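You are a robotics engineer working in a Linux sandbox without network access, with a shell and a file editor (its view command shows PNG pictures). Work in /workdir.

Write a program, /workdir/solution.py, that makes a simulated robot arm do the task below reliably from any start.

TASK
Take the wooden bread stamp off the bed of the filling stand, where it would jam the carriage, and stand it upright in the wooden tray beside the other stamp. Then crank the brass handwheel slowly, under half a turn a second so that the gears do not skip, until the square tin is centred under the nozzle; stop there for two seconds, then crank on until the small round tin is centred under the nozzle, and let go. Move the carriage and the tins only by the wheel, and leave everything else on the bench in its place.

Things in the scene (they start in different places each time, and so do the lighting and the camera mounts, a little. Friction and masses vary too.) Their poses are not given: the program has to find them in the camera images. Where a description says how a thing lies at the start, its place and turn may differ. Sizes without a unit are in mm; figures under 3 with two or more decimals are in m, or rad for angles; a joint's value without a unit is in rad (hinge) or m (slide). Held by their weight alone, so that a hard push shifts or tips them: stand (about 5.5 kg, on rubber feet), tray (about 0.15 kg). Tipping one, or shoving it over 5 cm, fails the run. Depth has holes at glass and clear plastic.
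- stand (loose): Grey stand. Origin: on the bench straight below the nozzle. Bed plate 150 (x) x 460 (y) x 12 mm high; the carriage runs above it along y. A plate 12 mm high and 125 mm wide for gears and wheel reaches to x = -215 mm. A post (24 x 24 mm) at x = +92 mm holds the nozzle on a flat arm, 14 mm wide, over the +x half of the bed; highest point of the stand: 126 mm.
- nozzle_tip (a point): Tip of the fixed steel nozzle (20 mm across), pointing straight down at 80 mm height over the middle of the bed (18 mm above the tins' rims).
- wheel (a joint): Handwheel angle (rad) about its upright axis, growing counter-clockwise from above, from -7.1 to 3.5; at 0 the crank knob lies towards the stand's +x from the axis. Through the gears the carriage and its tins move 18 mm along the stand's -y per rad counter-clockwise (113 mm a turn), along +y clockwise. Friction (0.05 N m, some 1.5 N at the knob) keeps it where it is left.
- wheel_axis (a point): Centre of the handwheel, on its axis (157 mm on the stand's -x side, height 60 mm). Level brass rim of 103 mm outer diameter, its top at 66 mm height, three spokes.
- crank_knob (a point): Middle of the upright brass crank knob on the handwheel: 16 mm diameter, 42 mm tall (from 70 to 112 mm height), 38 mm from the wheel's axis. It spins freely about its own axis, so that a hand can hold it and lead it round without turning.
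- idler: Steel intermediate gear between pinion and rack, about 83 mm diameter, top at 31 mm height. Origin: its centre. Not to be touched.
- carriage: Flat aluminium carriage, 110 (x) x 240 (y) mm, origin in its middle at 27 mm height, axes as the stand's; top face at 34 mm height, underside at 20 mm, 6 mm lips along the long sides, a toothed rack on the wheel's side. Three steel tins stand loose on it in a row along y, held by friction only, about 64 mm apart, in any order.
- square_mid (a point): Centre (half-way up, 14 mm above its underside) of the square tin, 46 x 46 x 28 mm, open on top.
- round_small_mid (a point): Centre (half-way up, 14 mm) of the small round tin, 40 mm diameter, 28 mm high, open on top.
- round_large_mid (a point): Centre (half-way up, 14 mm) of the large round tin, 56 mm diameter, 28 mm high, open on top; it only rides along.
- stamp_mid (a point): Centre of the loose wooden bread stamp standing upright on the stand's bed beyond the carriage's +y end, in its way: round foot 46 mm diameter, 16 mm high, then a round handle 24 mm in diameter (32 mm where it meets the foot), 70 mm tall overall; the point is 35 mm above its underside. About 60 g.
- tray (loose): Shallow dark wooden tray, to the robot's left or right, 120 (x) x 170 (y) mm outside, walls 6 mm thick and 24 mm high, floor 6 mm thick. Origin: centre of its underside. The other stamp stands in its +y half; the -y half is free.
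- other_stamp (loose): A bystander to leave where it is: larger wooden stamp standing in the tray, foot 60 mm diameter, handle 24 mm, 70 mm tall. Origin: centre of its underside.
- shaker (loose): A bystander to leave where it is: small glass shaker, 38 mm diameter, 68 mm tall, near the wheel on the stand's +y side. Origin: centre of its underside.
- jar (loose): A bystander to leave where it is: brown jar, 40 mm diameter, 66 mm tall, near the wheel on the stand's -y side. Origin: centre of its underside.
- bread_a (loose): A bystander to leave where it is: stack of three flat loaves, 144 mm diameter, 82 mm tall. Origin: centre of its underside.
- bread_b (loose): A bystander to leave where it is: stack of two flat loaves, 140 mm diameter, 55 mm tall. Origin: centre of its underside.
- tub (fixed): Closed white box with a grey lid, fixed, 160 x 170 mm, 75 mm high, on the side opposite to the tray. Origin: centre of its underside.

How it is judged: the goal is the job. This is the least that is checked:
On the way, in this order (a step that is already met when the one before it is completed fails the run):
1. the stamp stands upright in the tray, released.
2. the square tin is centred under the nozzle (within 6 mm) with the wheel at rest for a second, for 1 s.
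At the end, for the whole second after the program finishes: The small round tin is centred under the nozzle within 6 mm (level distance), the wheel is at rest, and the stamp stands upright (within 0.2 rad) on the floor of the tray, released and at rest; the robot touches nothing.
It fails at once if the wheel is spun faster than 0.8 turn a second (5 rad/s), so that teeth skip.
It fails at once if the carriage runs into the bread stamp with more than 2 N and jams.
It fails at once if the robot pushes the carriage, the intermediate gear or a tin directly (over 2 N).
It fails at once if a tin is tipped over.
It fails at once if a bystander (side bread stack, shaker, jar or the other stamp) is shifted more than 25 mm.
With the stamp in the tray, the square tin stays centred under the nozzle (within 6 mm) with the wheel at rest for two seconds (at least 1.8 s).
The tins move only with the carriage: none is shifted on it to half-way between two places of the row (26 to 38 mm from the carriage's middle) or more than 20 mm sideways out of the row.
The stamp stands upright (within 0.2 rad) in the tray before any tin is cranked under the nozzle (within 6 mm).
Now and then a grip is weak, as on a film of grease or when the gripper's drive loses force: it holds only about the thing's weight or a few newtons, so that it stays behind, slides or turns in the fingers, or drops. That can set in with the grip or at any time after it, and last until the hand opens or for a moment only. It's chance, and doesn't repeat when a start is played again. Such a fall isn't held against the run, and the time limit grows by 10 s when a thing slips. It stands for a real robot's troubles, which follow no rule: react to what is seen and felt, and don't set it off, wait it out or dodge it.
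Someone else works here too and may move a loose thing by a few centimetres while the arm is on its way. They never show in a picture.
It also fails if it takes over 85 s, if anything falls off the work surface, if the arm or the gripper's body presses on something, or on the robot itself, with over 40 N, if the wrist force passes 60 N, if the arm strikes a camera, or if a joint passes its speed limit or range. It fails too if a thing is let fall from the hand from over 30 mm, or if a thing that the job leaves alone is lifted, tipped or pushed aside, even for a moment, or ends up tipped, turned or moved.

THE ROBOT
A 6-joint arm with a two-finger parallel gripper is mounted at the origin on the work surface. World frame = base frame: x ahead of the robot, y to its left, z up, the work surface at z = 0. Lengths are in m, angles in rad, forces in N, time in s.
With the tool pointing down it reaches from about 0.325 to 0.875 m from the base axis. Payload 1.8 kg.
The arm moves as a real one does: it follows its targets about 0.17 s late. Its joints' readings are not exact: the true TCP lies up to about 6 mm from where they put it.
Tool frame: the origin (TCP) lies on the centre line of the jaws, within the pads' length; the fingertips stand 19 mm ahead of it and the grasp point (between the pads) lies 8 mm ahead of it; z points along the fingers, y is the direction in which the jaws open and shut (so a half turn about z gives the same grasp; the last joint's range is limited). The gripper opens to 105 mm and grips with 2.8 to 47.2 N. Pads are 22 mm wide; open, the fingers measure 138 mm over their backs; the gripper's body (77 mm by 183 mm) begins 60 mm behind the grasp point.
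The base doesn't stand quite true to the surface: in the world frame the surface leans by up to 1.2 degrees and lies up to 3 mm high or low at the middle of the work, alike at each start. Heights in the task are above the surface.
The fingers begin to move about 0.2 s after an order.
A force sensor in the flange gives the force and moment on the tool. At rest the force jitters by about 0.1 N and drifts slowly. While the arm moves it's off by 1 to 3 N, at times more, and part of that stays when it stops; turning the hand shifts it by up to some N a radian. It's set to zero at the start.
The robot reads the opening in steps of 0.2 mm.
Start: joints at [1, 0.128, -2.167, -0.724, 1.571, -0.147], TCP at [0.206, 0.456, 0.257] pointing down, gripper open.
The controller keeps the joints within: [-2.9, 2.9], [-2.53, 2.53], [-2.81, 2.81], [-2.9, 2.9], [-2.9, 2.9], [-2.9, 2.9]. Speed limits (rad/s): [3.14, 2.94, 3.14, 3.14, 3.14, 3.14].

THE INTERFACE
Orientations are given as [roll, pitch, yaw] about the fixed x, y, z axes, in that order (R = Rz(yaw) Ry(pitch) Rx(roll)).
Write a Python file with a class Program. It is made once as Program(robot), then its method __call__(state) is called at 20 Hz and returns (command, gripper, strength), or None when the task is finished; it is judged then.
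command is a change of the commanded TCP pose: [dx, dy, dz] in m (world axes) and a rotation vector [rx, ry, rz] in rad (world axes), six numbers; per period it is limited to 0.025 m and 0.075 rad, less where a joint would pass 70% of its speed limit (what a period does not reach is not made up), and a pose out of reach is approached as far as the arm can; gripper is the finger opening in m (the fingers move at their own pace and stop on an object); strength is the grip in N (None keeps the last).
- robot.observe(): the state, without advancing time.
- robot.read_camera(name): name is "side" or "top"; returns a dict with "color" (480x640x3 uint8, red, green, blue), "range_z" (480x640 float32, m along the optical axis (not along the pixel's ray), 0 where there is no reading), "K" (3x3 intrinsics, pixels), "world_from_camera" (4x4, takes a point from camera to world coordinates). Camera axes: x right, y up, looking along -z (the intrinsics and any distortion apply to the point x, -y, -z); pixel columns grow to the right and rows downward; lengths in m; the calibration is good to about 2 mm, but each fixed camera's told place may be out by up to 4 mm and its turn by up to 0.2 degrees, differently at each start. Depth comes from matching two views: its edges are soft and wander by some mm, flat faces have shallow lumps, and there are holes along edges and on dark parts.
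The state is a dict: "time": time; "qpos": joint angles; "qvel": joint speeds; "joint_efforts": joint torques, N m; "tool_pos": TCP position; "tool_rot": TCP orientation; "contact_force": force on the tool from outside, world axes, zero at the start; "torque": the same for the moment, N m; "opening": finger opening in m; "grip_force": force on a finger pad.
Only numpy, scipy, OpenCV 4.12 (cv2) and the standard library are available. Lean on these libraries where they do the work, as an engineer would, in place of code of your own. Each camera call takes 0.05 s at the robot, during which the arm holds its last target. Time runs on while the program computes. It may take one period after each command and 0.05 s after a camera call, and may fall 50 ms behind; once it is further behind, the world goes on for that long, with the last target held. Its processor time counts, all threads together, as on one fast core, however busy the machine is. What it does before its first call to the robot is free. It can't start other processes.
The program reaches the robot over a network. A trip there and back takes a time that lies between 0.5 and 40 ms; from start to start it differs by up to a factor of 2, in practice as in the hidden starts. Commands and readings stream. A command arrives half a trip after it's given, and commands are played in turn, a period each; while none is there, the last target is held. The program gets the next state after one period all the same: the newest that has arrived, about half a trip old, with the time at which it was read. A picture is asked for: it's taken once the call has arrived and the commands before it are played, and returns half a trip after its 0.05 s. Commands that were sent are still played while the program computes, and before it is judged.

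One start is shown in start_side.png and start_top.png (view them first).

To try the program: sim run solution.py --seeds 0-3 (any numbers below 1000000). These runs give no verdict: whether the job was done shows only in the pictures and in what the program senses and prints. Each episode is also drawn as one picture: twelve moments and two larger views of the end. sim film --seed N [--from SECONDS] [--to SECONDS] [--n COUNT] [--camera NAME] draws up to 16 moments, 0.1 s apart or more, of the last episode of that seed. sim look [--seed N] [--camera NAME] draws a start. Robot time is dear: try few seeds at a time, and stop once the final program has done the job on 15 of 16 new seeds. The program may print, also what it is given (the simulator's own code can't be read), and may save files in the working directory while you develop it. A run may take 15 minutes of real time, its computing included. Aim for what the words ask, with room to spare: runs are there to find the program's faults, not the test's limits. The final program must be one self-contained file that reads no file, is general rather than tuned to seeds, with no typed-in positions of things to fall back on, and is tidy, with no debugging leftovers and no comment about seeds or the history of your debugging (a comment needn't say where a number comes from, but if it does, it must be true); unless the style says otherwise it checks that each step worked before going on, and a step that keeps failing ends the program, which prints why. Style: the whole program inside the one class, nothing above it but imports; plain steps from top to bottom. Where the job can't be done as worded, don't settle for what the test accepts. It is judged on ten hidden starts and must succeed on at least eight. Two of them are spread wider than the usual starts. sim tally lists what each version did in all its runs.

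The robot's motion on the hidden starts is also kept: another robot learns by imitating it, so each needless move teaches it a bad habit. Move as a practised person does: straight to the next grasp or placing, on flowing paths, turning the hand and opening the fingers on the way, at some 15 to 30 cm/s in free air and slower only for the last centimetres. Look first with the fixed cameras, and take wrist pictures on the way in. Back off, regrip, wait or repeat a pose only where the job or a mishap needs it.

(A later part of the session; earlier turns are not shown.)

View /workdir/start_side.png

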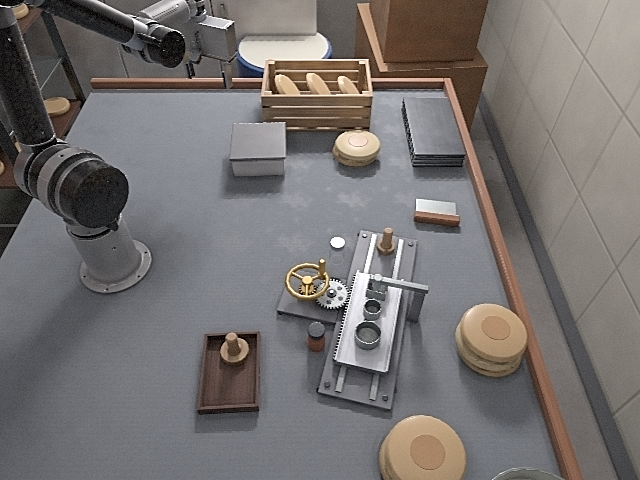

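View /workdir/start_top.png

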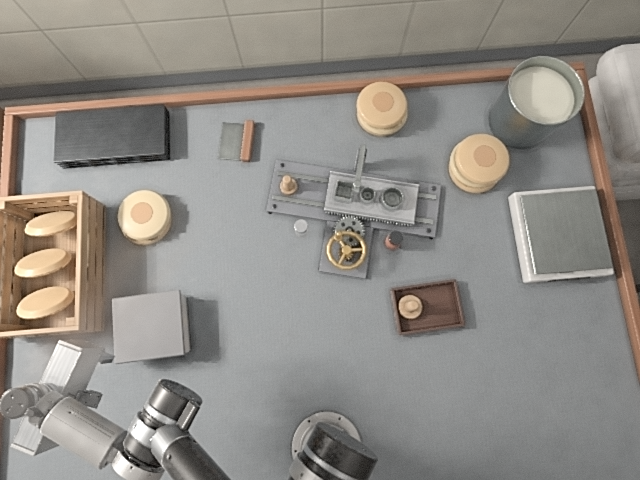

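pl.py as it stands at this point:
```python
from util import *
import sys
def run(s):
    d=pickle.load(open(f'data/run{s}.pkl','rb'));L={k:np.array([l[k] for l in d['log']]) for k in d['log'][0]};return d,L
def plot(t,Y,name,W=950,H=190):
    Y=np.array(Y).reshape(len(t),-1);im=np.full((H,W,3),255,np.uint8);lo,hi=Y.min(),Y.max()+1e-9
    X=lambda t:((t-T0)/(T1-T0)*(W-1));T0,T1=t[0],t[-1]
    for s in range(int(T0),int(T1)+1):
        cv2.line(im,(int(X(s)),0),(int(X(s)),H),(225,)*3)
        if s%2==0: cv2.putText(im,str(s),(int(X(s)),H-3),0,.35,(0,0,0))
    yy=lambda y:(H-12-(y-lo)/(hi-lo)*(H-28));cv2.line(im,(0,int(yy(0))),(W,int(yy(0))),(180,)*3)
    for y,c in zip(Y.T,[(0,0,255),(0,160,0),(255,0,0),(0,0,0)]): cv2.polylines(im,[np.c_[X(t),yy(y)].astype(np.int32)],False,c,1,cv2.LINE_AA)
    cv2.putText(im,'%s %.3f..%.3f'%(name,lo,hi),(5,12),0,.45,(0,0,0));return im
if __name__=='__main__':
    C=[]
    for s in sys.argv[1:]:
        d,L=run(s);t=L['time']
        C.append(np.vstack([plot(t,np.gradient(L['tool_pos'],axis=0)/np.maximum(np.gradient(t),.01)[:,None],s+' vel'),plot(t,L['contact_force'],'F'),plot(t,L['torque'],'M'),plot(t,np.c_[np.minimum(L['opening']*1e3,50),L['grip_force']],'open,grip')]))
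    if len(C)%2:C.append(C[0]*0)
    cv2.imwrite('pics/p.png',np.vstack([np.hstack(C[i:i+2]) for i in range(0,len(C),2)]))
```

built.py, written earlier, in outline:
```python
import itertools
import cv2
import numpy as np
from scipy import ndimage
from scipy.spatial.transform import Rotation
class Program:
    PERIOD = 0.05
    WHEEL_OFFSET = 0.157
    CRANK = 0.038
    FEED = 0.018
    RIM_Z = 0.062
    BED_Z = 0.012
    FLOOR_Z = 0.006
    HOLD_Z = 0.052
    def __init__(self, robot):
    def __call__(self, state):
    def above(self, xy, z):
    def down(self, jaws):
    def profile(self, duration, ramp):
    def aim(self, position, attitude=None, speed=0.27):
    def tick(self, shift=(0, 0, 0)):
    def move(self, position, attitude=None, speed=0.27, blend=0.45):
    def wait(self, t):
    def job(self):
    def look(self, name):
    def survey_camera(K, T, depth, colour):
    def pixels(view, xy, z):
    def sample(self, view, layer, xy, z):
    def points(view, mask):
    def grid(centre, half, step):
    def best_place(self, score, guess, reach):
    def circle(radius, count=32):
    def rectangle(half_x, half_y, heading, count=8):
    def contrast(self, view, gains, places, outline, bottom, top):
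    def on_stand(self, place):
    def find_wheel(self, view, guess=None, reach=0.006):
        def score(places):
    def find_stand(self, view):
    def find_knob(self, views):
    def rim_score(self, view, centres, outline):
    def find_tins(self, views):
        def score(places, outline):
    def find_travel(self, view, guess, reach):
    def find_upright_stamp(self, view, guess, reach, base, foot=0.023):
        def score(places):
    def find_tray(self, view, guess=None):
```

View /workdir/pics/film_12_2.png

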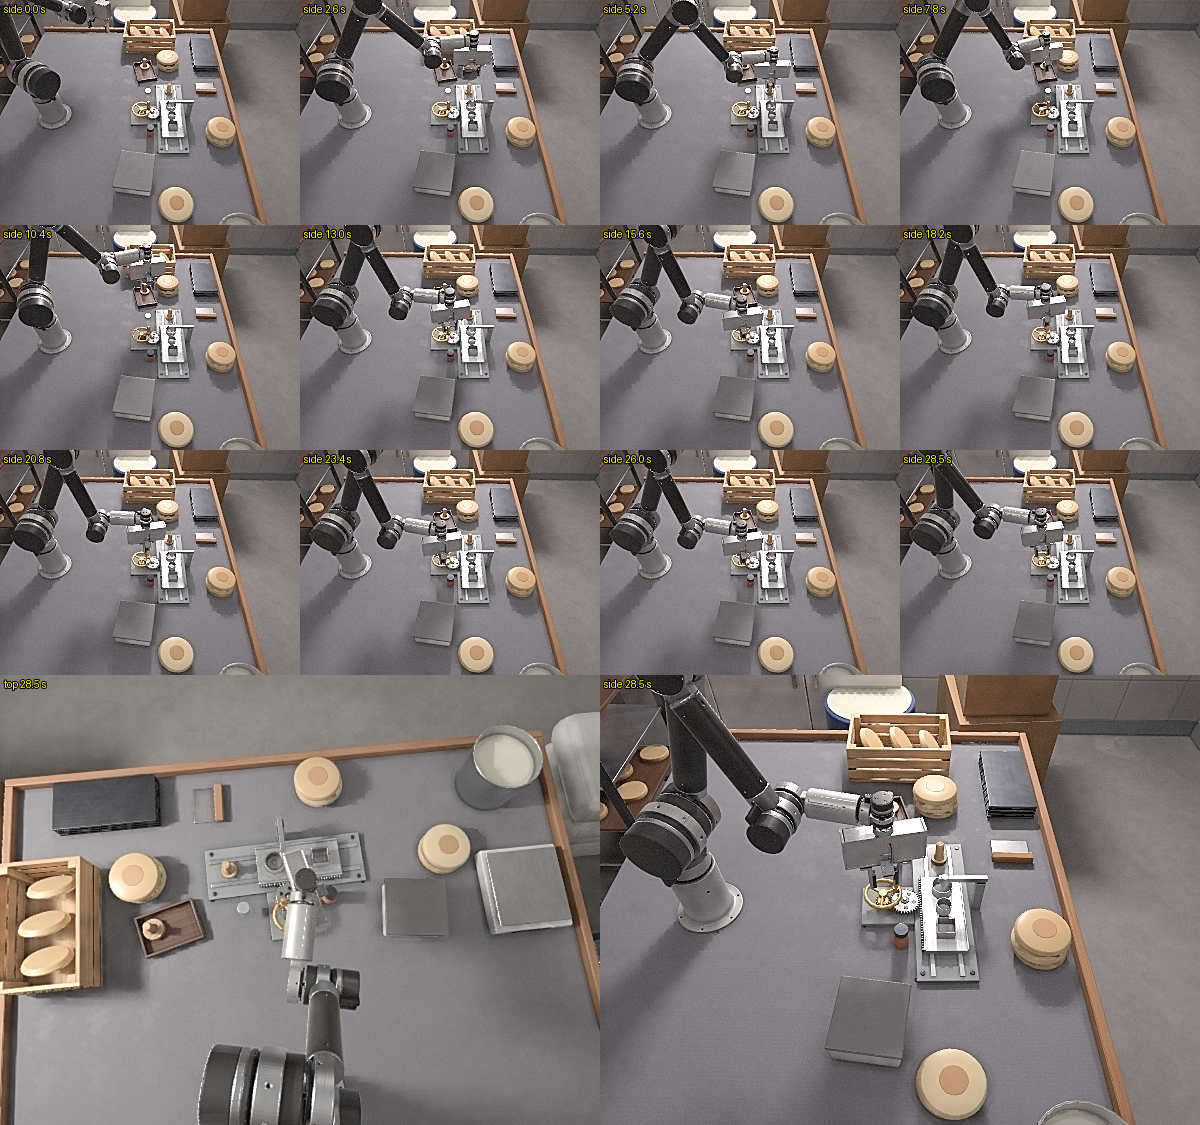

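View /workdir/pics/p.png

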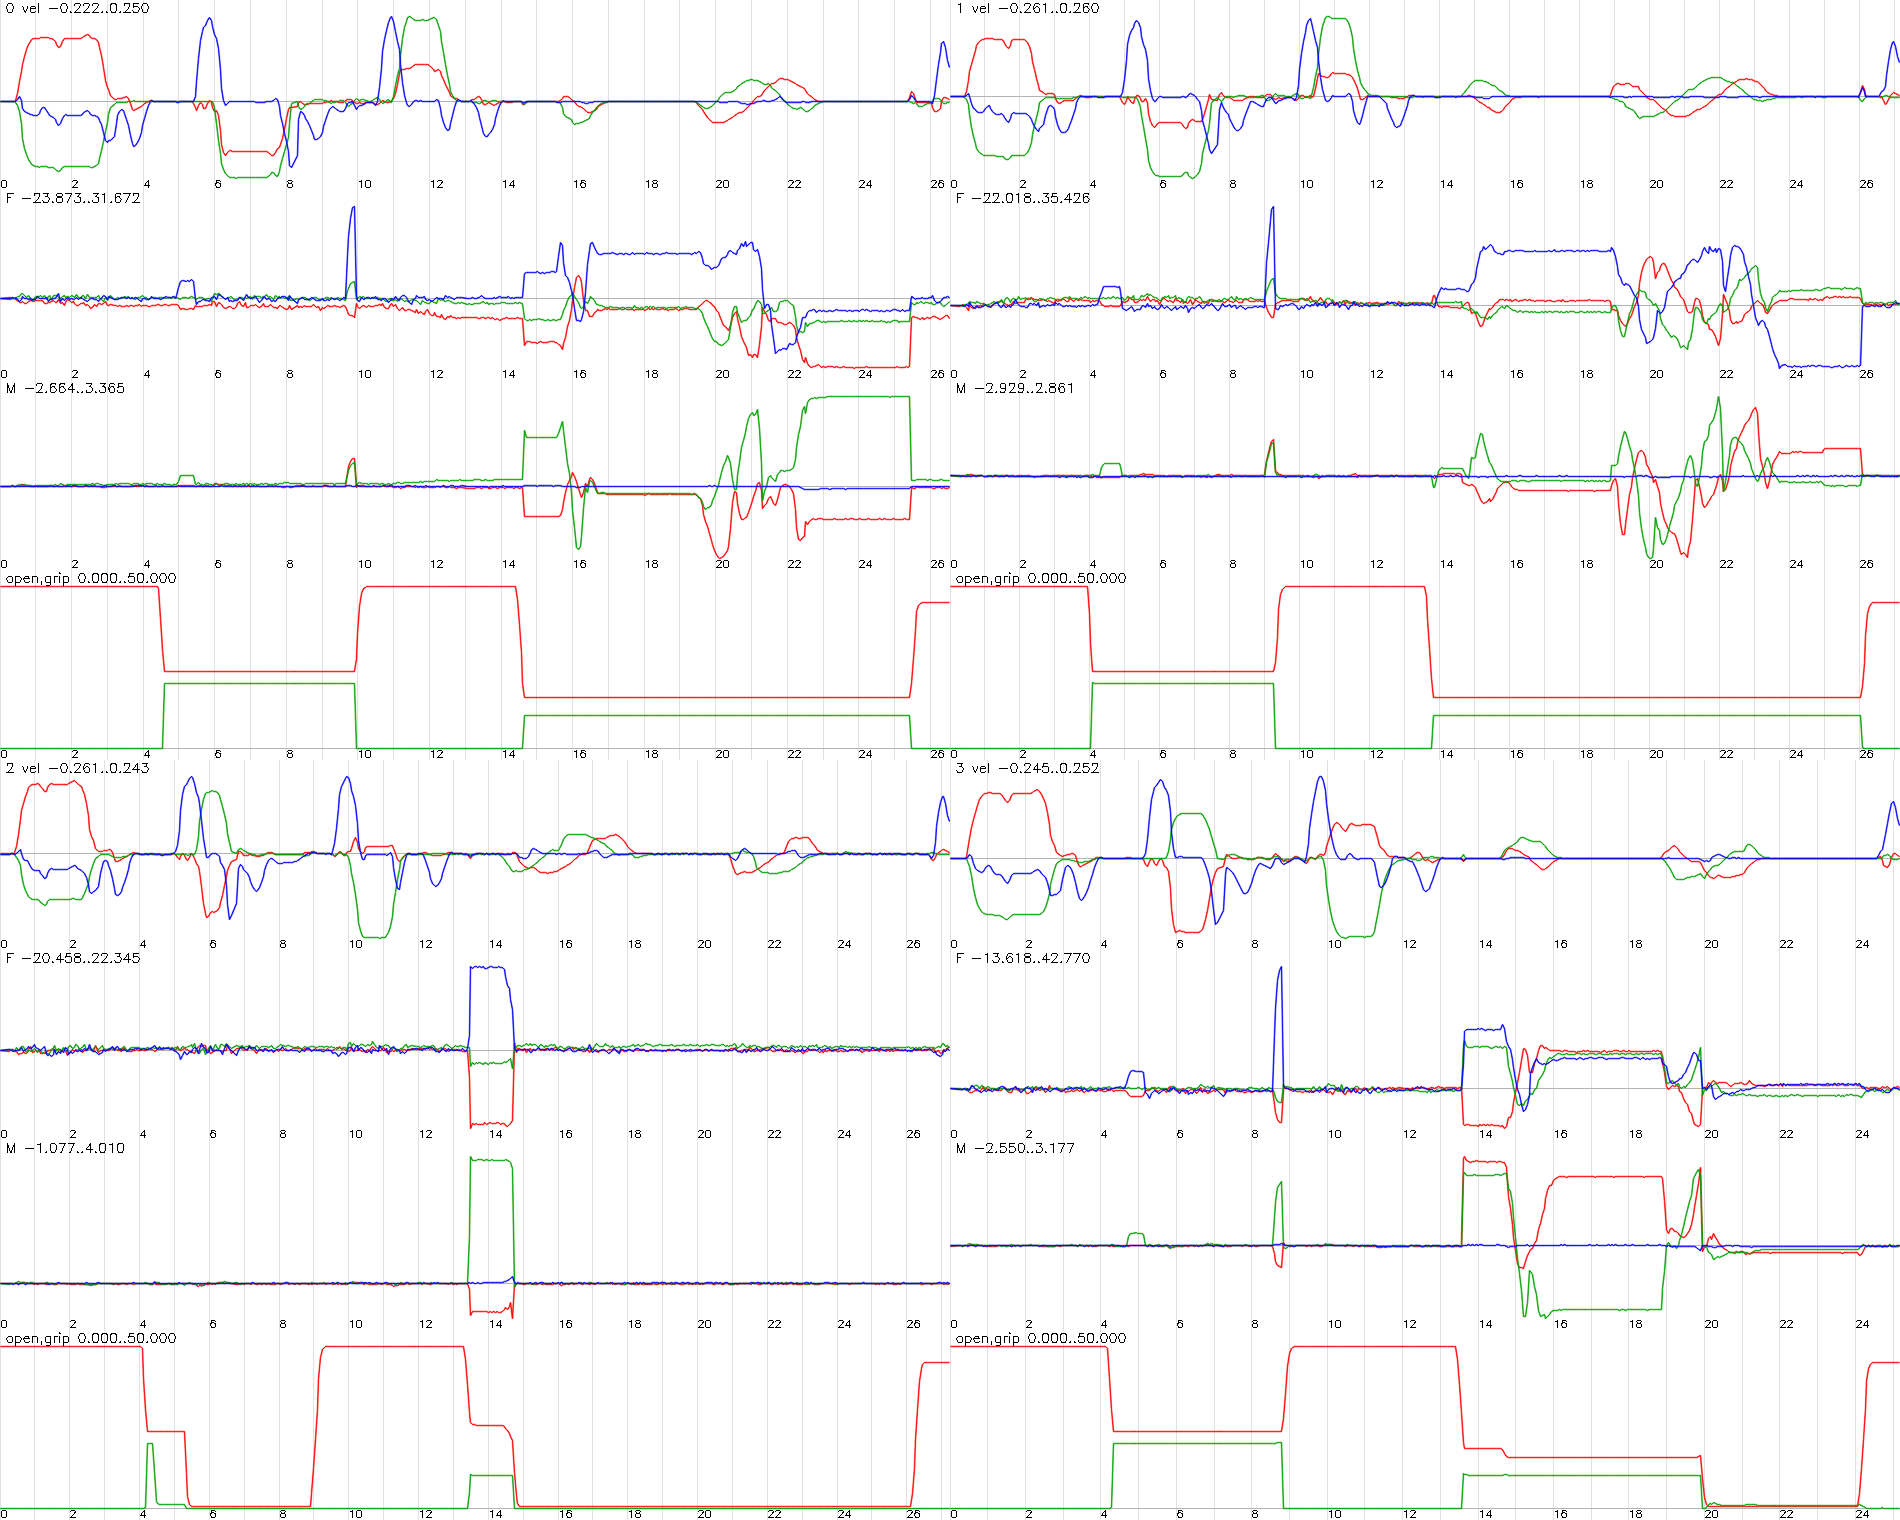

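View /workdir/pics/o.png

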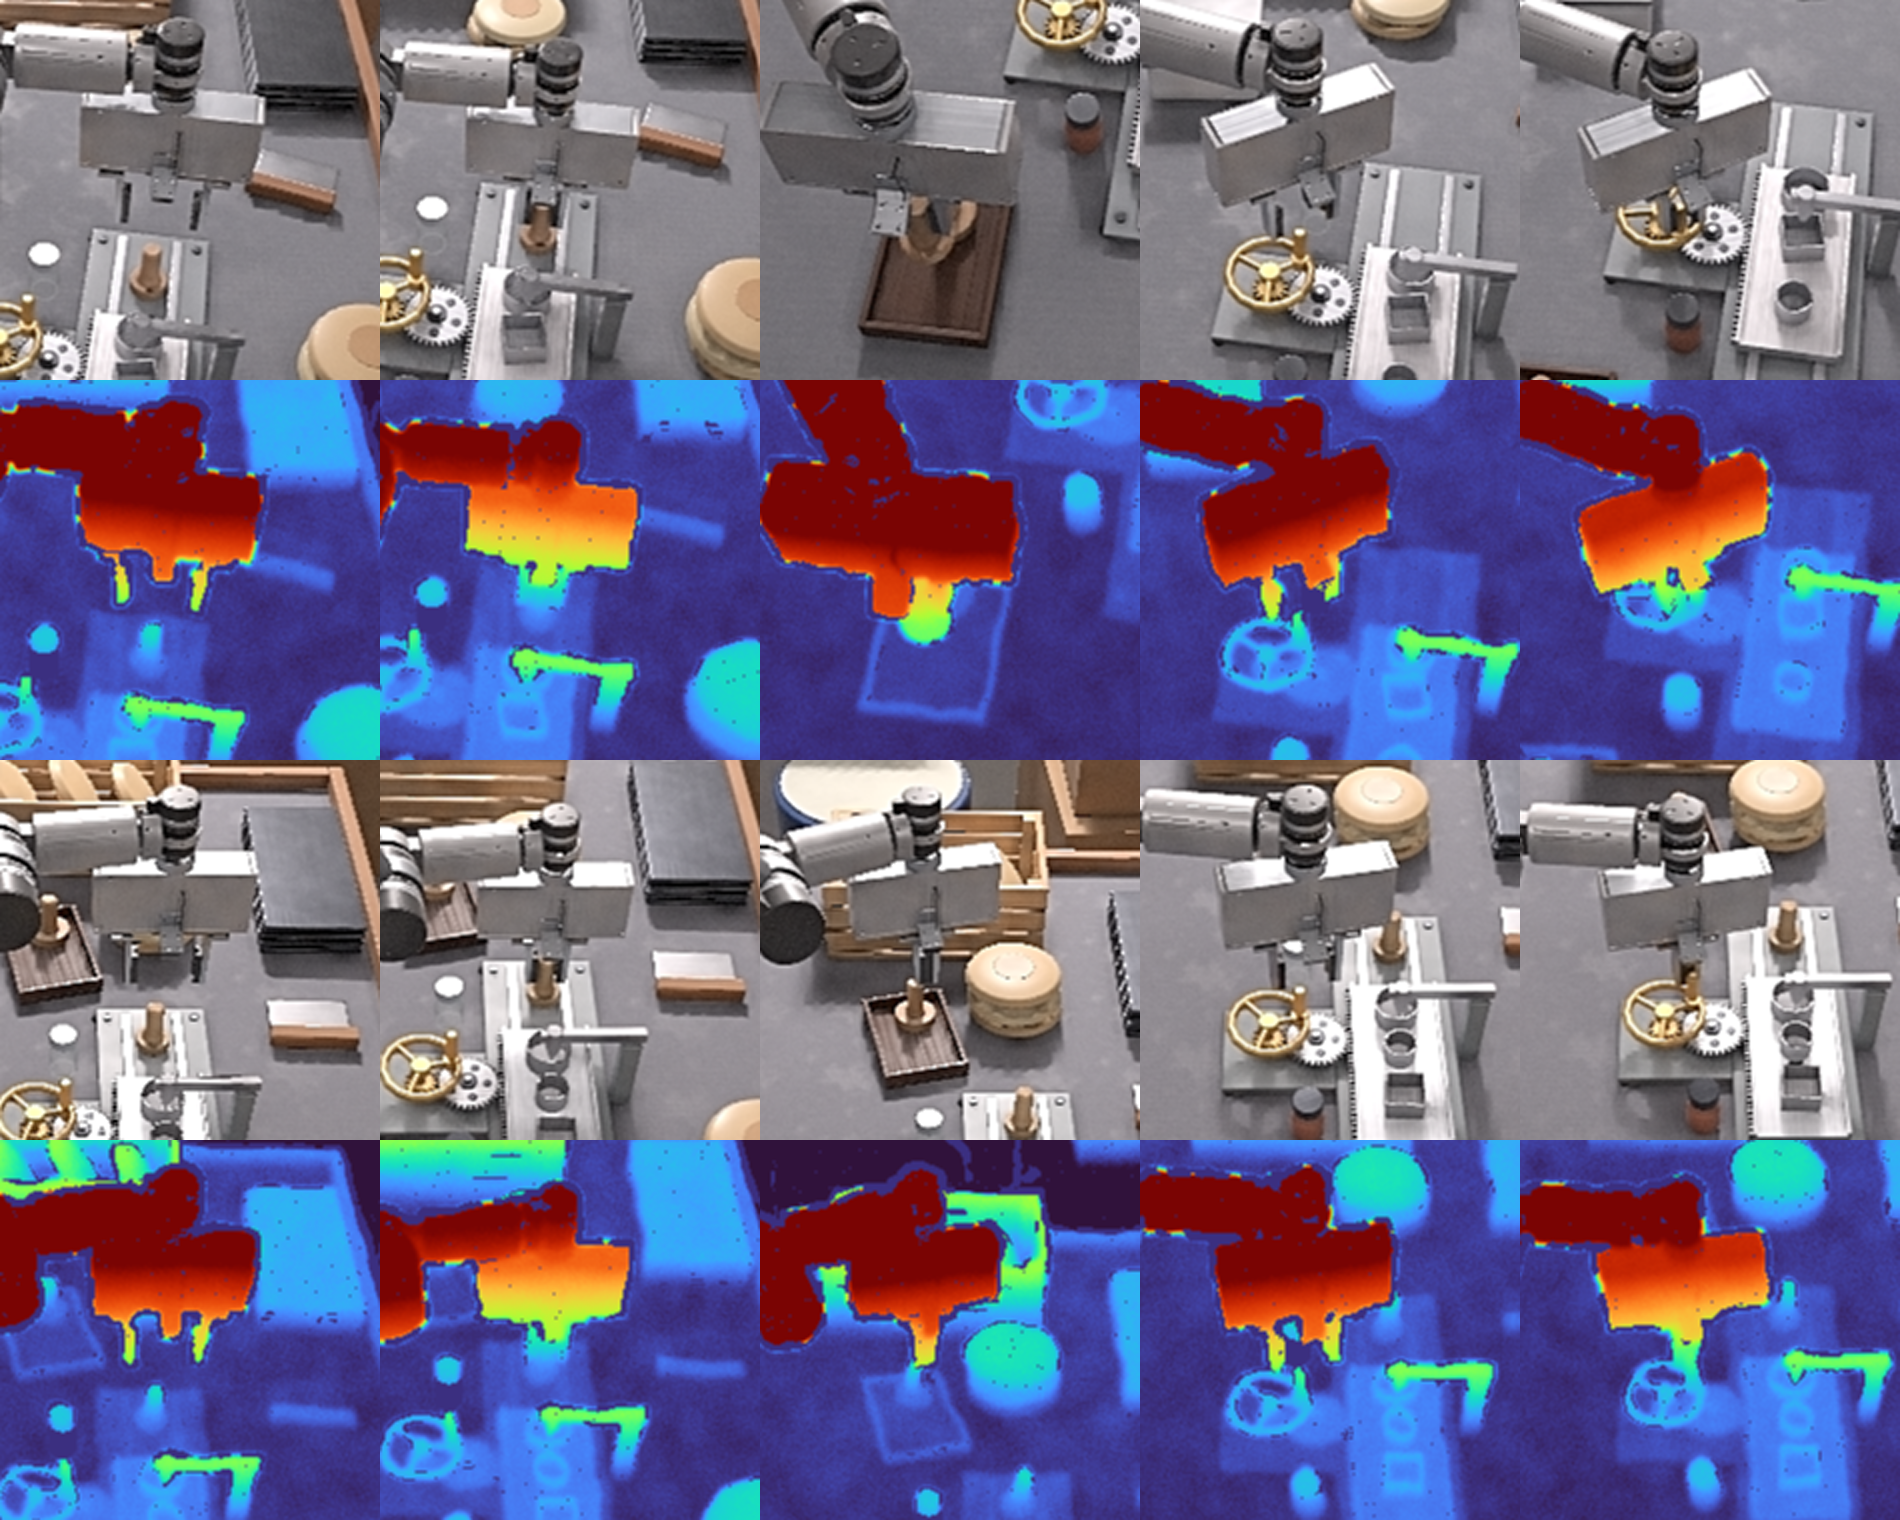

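```bash
cd /workdir; cat > v4.py <<'E'
from pl import *
from scipy.spatial.transform import Rotation as Ro
import built
class Rb:
    def read_camera(s,n): return s.c
def setup(d):
    p=built.Program(Rb());V=[]
    for k,n,c in d['pics'][:2]: p.robot.c=c;V.append(p.look(n))
    top,side=V
    wheel, p.heading = p.find_stand(top)
    gap = (p.find_wheel(side, wheel, 0.018) - wheel) / 2
    top["eye"] += [gap.real, gap.imag, 0];side["eye"] -= [gap.real, gap.imag, 0]
    p.wheel, p.bench = wheel + gap, (top["plane"] + side["plane"]) / 2
    return p
if __name__=='__main__':
  rows=[]
  for s in '0123':
    d,L=run(s);p=setup(d);ims=[np.zeros((480,480,3),np.uint8) for _ in range(3)]
    for im in ims:
        im[::40]=50;im[:,::40]=50;im[240]=im[:,240]=120
    for j,(k,n,c) in enumerate(d['pics']):
        if j<2 or j in(4,5):continue
        p.robot.c=c;v=p.look(n);P=p.points(v,v['height']>.07).astype(float);P[:,2]+=P[:,:2]@p.bench[:2]+p.bench[2]
        Q=Ro.from_euler('xyz',L['tool_rot'][k+1]).inv().apply(P-L['tool_pos'][k+1])
        face=(abs(Q[:,1])<.08)&(abs(Q[:,1])>.02)&(abs(Q[:,2]+.1)<.025)&(abs(Q[:,0])<.06)
        tp=(abs(Q[:,1])<.08)&(abs(Q[:,1])>.045)&(abs(Q[:,2]+.15)<.025)&(abs(Q[:,0])<.015)
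        b=(abs(Q[:,1])<.12)&(abs(Q[:,2]+.1)<.025)&(abs(Q[:,0]-np.median(Q[face,0]))<.005)
        print(s,j,n,'face %.1f top %.1f'%(1e3*np.median(Q[face,0]),1e3*np.median(Q[tp,2])),'mid',(np.percentile(Q[b,1],[3,97]).mean()*1e3).round(1) if b.any() else 0,np.ptp(np.percentile(Q[b,1],[1,99])).round(4) if b.any() else 0,'err',(L['tool_pos'][k]-L['cmd'][k-1])*1e3)
        if j in(6,7):
            Q=Q+[0,0,.08];Q=Q[(abs(Q)<.119).all(1)];I=(Q*2000+240).astype(int)
            for im,(a,b) in zip(ims,((0,1),(2,1),(2,0))):
                for q in I: cv2.circle(im,(int(q[b]),int(q[a])),1,(0,255,255) if n=='side' else (255,100,0),-1)
    rows.append(np.hstack(ims))
  cv2.imwrite('pics/o.png',np.vstack(rows[:3]))
E
python3 v4.py 2>/dev/null; python3 - <<'E'
from pl import *
d,L=run(0);t=L['time']
for a,b in((9.3,10.1),(14.2,14.8),(25.1,25.6)):
  for k in np.flatnonzero((t>a)&(t<b)): print('%.2f'%t[k],(L['cmd'][k]*1e3).round(1),((L['tool_pos'][k]-L['cmd'][k])*1e3).round(1),L['contact_force'][k].round(1),round(L['opening'][k]*1e3,1),L['op'][k])
  print()
d,L=run(2);t=L['time']
for k in np.flatnonzero((t>3.9)&(t<5.5)): print('%.2f'%t[k],L['tool_pos'][k][2].round(4),L['grip_force'][k].round(2),round(L['opening'][k]*1e3,1),L['contact_force'][k].round(1))
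I=[]
for s in '20':
  d,L=run(s);t=L['time']
  for lag in(.17,.2,.22,.25):
    c=np.array([np.interp(t-lag,t,L['cmd'][:,i]) for i in range(3)]).T;e=(L['tool_pos']-c)*1e3;print(lag,e.std(0))
    if lag==.22: I+=[plot(t,np.clip(e,-6,6),'err',1900,300),plot(t,np.c_[np.sin(L['tool_rot'][:,:2])],'tilt',1900,200)]
cv2.imwrite('pics/p.png',np.vstack(I))
E
```

View /workdir/pics/o.png

View /workdir/pics/p.png

```text
0 2 side face -21.1 top -171.4 mid 1.5 0.1669 err [-1.9927  2.4877 19.0218]
0 3 side face -24.3 top -160.9 mid 2.5 0.1693 err [ 0.7646 -0.7591  1.3844]
0 6 side face -25.0 top -159.3 mid -4.9 0.1725 err [ 0.1301 -0.2775  1.0637]
0 7 top face 19.0 top -159.2 mid 3.3 0.1859 err [ 0.1301 -0.2775  1.0637]
0 8 side face -23.5 top -159.1 mid -3.9 0.173 err [3.6077 2.168  0.3512]
0 9 side face -23.3 top -159.2 mid -1.9 0.1737 err [-0.2023  4.3142  0.5844]
1 2 side face -18.8 top -165.6 mid -4.2 0.1695 err [-1.9694  3.0015 20.1851]
1 3 side face -20.7 top -156.9 mid -2.8 0.1686 err [0.8448 0.575  1.5587]
1 6 side face -21.9 top -155.9 mid 0.5 0.174 err [ 0.5467 -0.9822  1.6053]
1 7 top face 23.4 top -155.8 mid 74.7 0.0593 err [ 0.5467 -0.9822  1.6053]
1 8 side face -20.5 top -156.5 mid -0.2 0.1742 err [ 2.4277 -0.08    0.3809]
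1 9 side face -19.9 top -155.6 mid -0.7 0.1727 err [-1.092   1.4792 -0.4734]
2 2 side face -19.7 top -171.0 mid 1.5 0.1688 err [-1.8633  2.2842 18.7991]
2 3 side face -21.3 top -158.2 mid 3.3 0.1633 err [0.2355 0.4569 0.6247]
2 6 side face -22.0 top -155.9 mid 2.9 0.1735 err [0.6595 0.9065 1.0754]
2 7 top face -20.3 top -158.7 mid 13.1 0.2006 err [0.6595 0.9065 1.0754]
2 8 side face -22.4 top -155.7 mid 4.6 0.1702 err [0.2582 0.8579 0.9758]
2 9 side face -21.6 top -155.4 mid 3.7 0.1696 err [ 0.1987 -0.9339  0.9627]
3 2 side face -23.4 top -168.6 mid 0.2 0.1714 err [-1.8672  2.4701 19.1992]
3 3 side face -23.7 top -155.2 mid -1.0 0.1699 err [0.7363 0.474  1.4118]
3 6 side face -22.5 top -155.0 mid 7.5 0.1787 err [0.3053 1.6618 1.5301]
3 7 top face -20.2 top -157.1 mid 61.5 0.0802 err [0.3053 1.6618 1.5301]
3 8 side face -22.4 top -154.7 mid 10.7 0.1743 err [ 4.3656 -1.5269  0.7415]
3 9 side face -22.8 top -154.3 mid 9.4 0.1792 err [0.3496 0.3818 0.9661]
9.35 [ 344.4 -396.4   62.6] [ 0.1 -0.   6.4] [-2.3  0.1 -0.3] 23.5 0.0
9.40 [ 344.4 -396.4   61.4] [ 0.1 -0.   6.7] [-2.8  0.  -0.1] 23.5 0.0
9.45 [ 344.4 -396.4   60.2] [0.1 0.  6.7] [-2.8  0.1 -0.2] 23.5 0.0
9.50 [ 344.4 -396.4   58.9] [0.  0.1 6.5] [-3.   0.1 -0.6] 23.5 0.0
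9.55 [ 344.4 -396.4   57.7] [-0.1  0.3  6.3] [-2.7  0.1 -0.4] 23.5 0.0
9.60 [ 344.4 -396.4   56.5] [-0.2  0.5  6. ] [-2.4 -0.2  0.2] 23.5 0.0
9.65 [ 344.4 -396.4   55.3] [-0.3  0.6  5.8] [-2.7 -0.6 -0. ] 23.5 0.0
9.70 [ 344.4 -396.4   55.3] [0.1 0.1 5.3] [-4.6  2.6 14.7] 23.5 0.05
9.75 [ 344.4 -396.4   55.3] [ 0.5 -0.6  5.2] [-5.6  3.6 21.3] 23.5 0.05
9.80 [ 344.4 -396.4   55.3] [ 0.8 -1.1  5.2] [-5.9  5.1 27.5] 23.5 0.05
9.85 [ 344.4 -396.4   55.3] [ 1.1 -1.5  5.2] [-6.   5.6 31.3] 23.5 0.05
9.90 [ 344.4 -396.4   55.3] [ 1.2 -1.6  5.1] [-6.6  5.9 31.7] 23.5 0.05
9.95 [ 344.4 -396.4   55.3] [ 0.8 -1.1  4. ] [-1.9 -0.5  1.1] 27.7 0.05
10.00 [ 344.4 -396.4   55.3] [ 0.5 -0.6  2.9] [-2.8 -0.  -0.6] 35.4 0.05
10.05 [ 344.4 -396.4   55.3] [ 0.3 -0.3  2.1] [-3.4  0.5 -1. ] 43.8 0.05

14.21 [482.1 -86.2 103.6] [0.7 0.3 1.5] [-6.8 -1.6  0.5] 50.0 0.0
14.26 [482.1 -86.2 103.6] [0.6 0.3 1.5] [-7.  -1.7  0.1] 50.0 0.0
14.31 [482.1 -86.2 103.6] [0.6 0.3 1.5] [-6.8 -1.7  0.2] 50.0 0.0
14.36 [482.1 -86.2 103.6] [0.5 0.3 1.4] [-7.  -1.7 -0. ] 50.0 0.0
14.41 [482.1 -86.2 103.6] [0.5 0.3 1.4] [-7.  -1.5  0.2] 50.0 0.0
14.46 [482.1 -86.2 103.6] [0.5 0.3 1.4] [-6.7 -1.8  0.1] 45.8 0.0
14.51 [482.1 -86.2 103.6] [0.5 0.3 1.4] [-6.8 -1.3  0.4] 38.2 0.0
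14.56 [482.1 -86.2 103.6] [0.5 0.3 1.4] [-6.8 -1.9  0.4] 29.3 0.0
14.61 [482.1 -86.2 103.6] [0.5 0.3 1.4] [-6.9 -1.7  0.2] 19.9 0.0
14.66 [482.1 -86.2 103.6] [-0.2 -0.3  1.2] [-16.3  -7.    8.6] 15.7 0.0
14.71 [482.1 -86.2 103.6] [-0.3 -0.3  1.2] [-14.9  -7.4   9. ] 15.7 0.0
14.76 [482.1 -86.2 103.6] [-0.3 -0.3  1.2] [-14.9  -7.5   8.9] 15.7 0.0

25.12 [482.  -86.  103.6] [-0.2  4.3  0.6] [-23.8  -8.4  -4. ] 15.7 0.0
25.17 [482.  -86.  103.6] [-0.2  4.3  0.6] [-23.6  -7.9  -4.4] 15.7 0.0
25.22 [482.  -86.  103.6] [-0.2  4.3  0.6] [-23.5  -8.1  -4. ] 15.7 0.045
25.27 [482.  -86.  103.6] [-0.2  4.3  0.6] [-23.6  -8.1  -4.4] 15.7 0.045
25.32 [482.  -86.  103.6] [-0.2  4.3  0.6] [-23.5  -7.9  -4.2] 15.7 0.045
25.37 [482.  -86.  103.6] [-0.2  4.3  0.6] [-23.8  -7.9  -4.3] 15.7 0.045
25.42 [482.  -86.  103.6] [-0.2  4.3  0.6] [-23.5  -7.9  -4.2] 15.7 0.045
25.47 [482.  -86.  103.6] [1.  4.5 1.3] [-6.5 -1.3  0.5] 19.9 0.045
25.52 [482.  -86.  103.6] [2.8 4.1 2.3] [-6.2 -2.   0.1] 27.5 0.045
25.57 [482.  -86.  103.6] [3.4 4.  2.7] [-6.5 -2.  -0.2] 36.4 0.045

3.92 0.0665 0.0 69.9 [0.3 0.9 0.7]
3.98 0.0665 0.0 65.9 [0.1 0.7 0.6]
4.03 0.0665 0.0 58.3 [-0.   0.5  0.3]
4.08 0.0665 0.0 49.2 [0.3 0.6 0.4]
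4.12 0.0665 0.0 40.0 [0.1 0.4 0.5]
4.17 0.0664 0.06 30.6 [0.  0.7 0.3]
4.22 0.0665 20.0 23.5 [0.4 0.8 0.4]
4.28 0.0664 19.98 23.5 [0.4 0.7 0.6]
4.33 0.0664 19.98 23.5 [0.3 0.6 0.5]
4.38 0.0664 19.98 23.5 [0.3 0.8 0.8]
4.42 0.0664 11.21 23.7 [-0.3  0.4  1.4]
4.47 0.0664 2.12 23.7 [-0.   0.8  0.5]
4.53 0.0664 1.29 23.7 [0.4 0.7 0.3]
4.58 0.0664 1.22 23.7 [0.3 1.1 0.9]
4.62 0.0662 1.21 23.7 [0.4 0.6 0.3]
4.67 0.0658 1.21 23.7 [0.4 0.5 0.7]
4.72 0.0656 1.21 23.7 [0.7 0.5 0.6]
4.83 0.0654 1.21 23.7 [0.8 0.7 0.5]
4.88 0.0654 1.21 23.7 [0.5 0.7 0.4]
4.93 0.0654 1.21 23.7 [0.7 0.5 0.5]
4.98 0.0654 1.21 23.7 [ 0.5  0.5 -0. ]
5.03 0.0654 1.21 23.7 [ 0.1  0.8 -0.2]
5.08 0.0662 1.21 23.7 [ 1.   0.6 -0.6]
5.13 0.0682 1.21 23.7 [ 0.1  0.2 -1.4]
5.18 0.0733 1.21 23.7 [ 0.1  0.3 -2.4]
5.23 0.0818 1.21 23.7 [ 0.3  1.  -1.4]
5.28 0.0919 1.16 23.7 [ 0.5  0.7 -0.3]
5.33 0.1027 0.0 10.7 [ 0.3  0.8 -1. ]
5.38 0.1136 0.0 3.6 [ 0.2  1.2 -1.1]
5.43 0.1248 0.0 1.2 [-0.4  1.2 -0.3]
5.48 0.1369 0.0 0.4 [-0.4  1.6 -0.6]
0.17 [3.0715 4.0252 4.1898]
0.2 [1.6435 2.0948 2.7064]
0.22 [1.5613 1.1793 1.9834]
0.25 [2.9245 2.0876 1.9628]
0.17 [3.8043 5.9603 4.3884]
0.2 [2.2597 3.4426 2.9172]
0.22 [1.9298 2.1681 2.1588]
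0.25 [3.0212 2.6898 1.9876]
```

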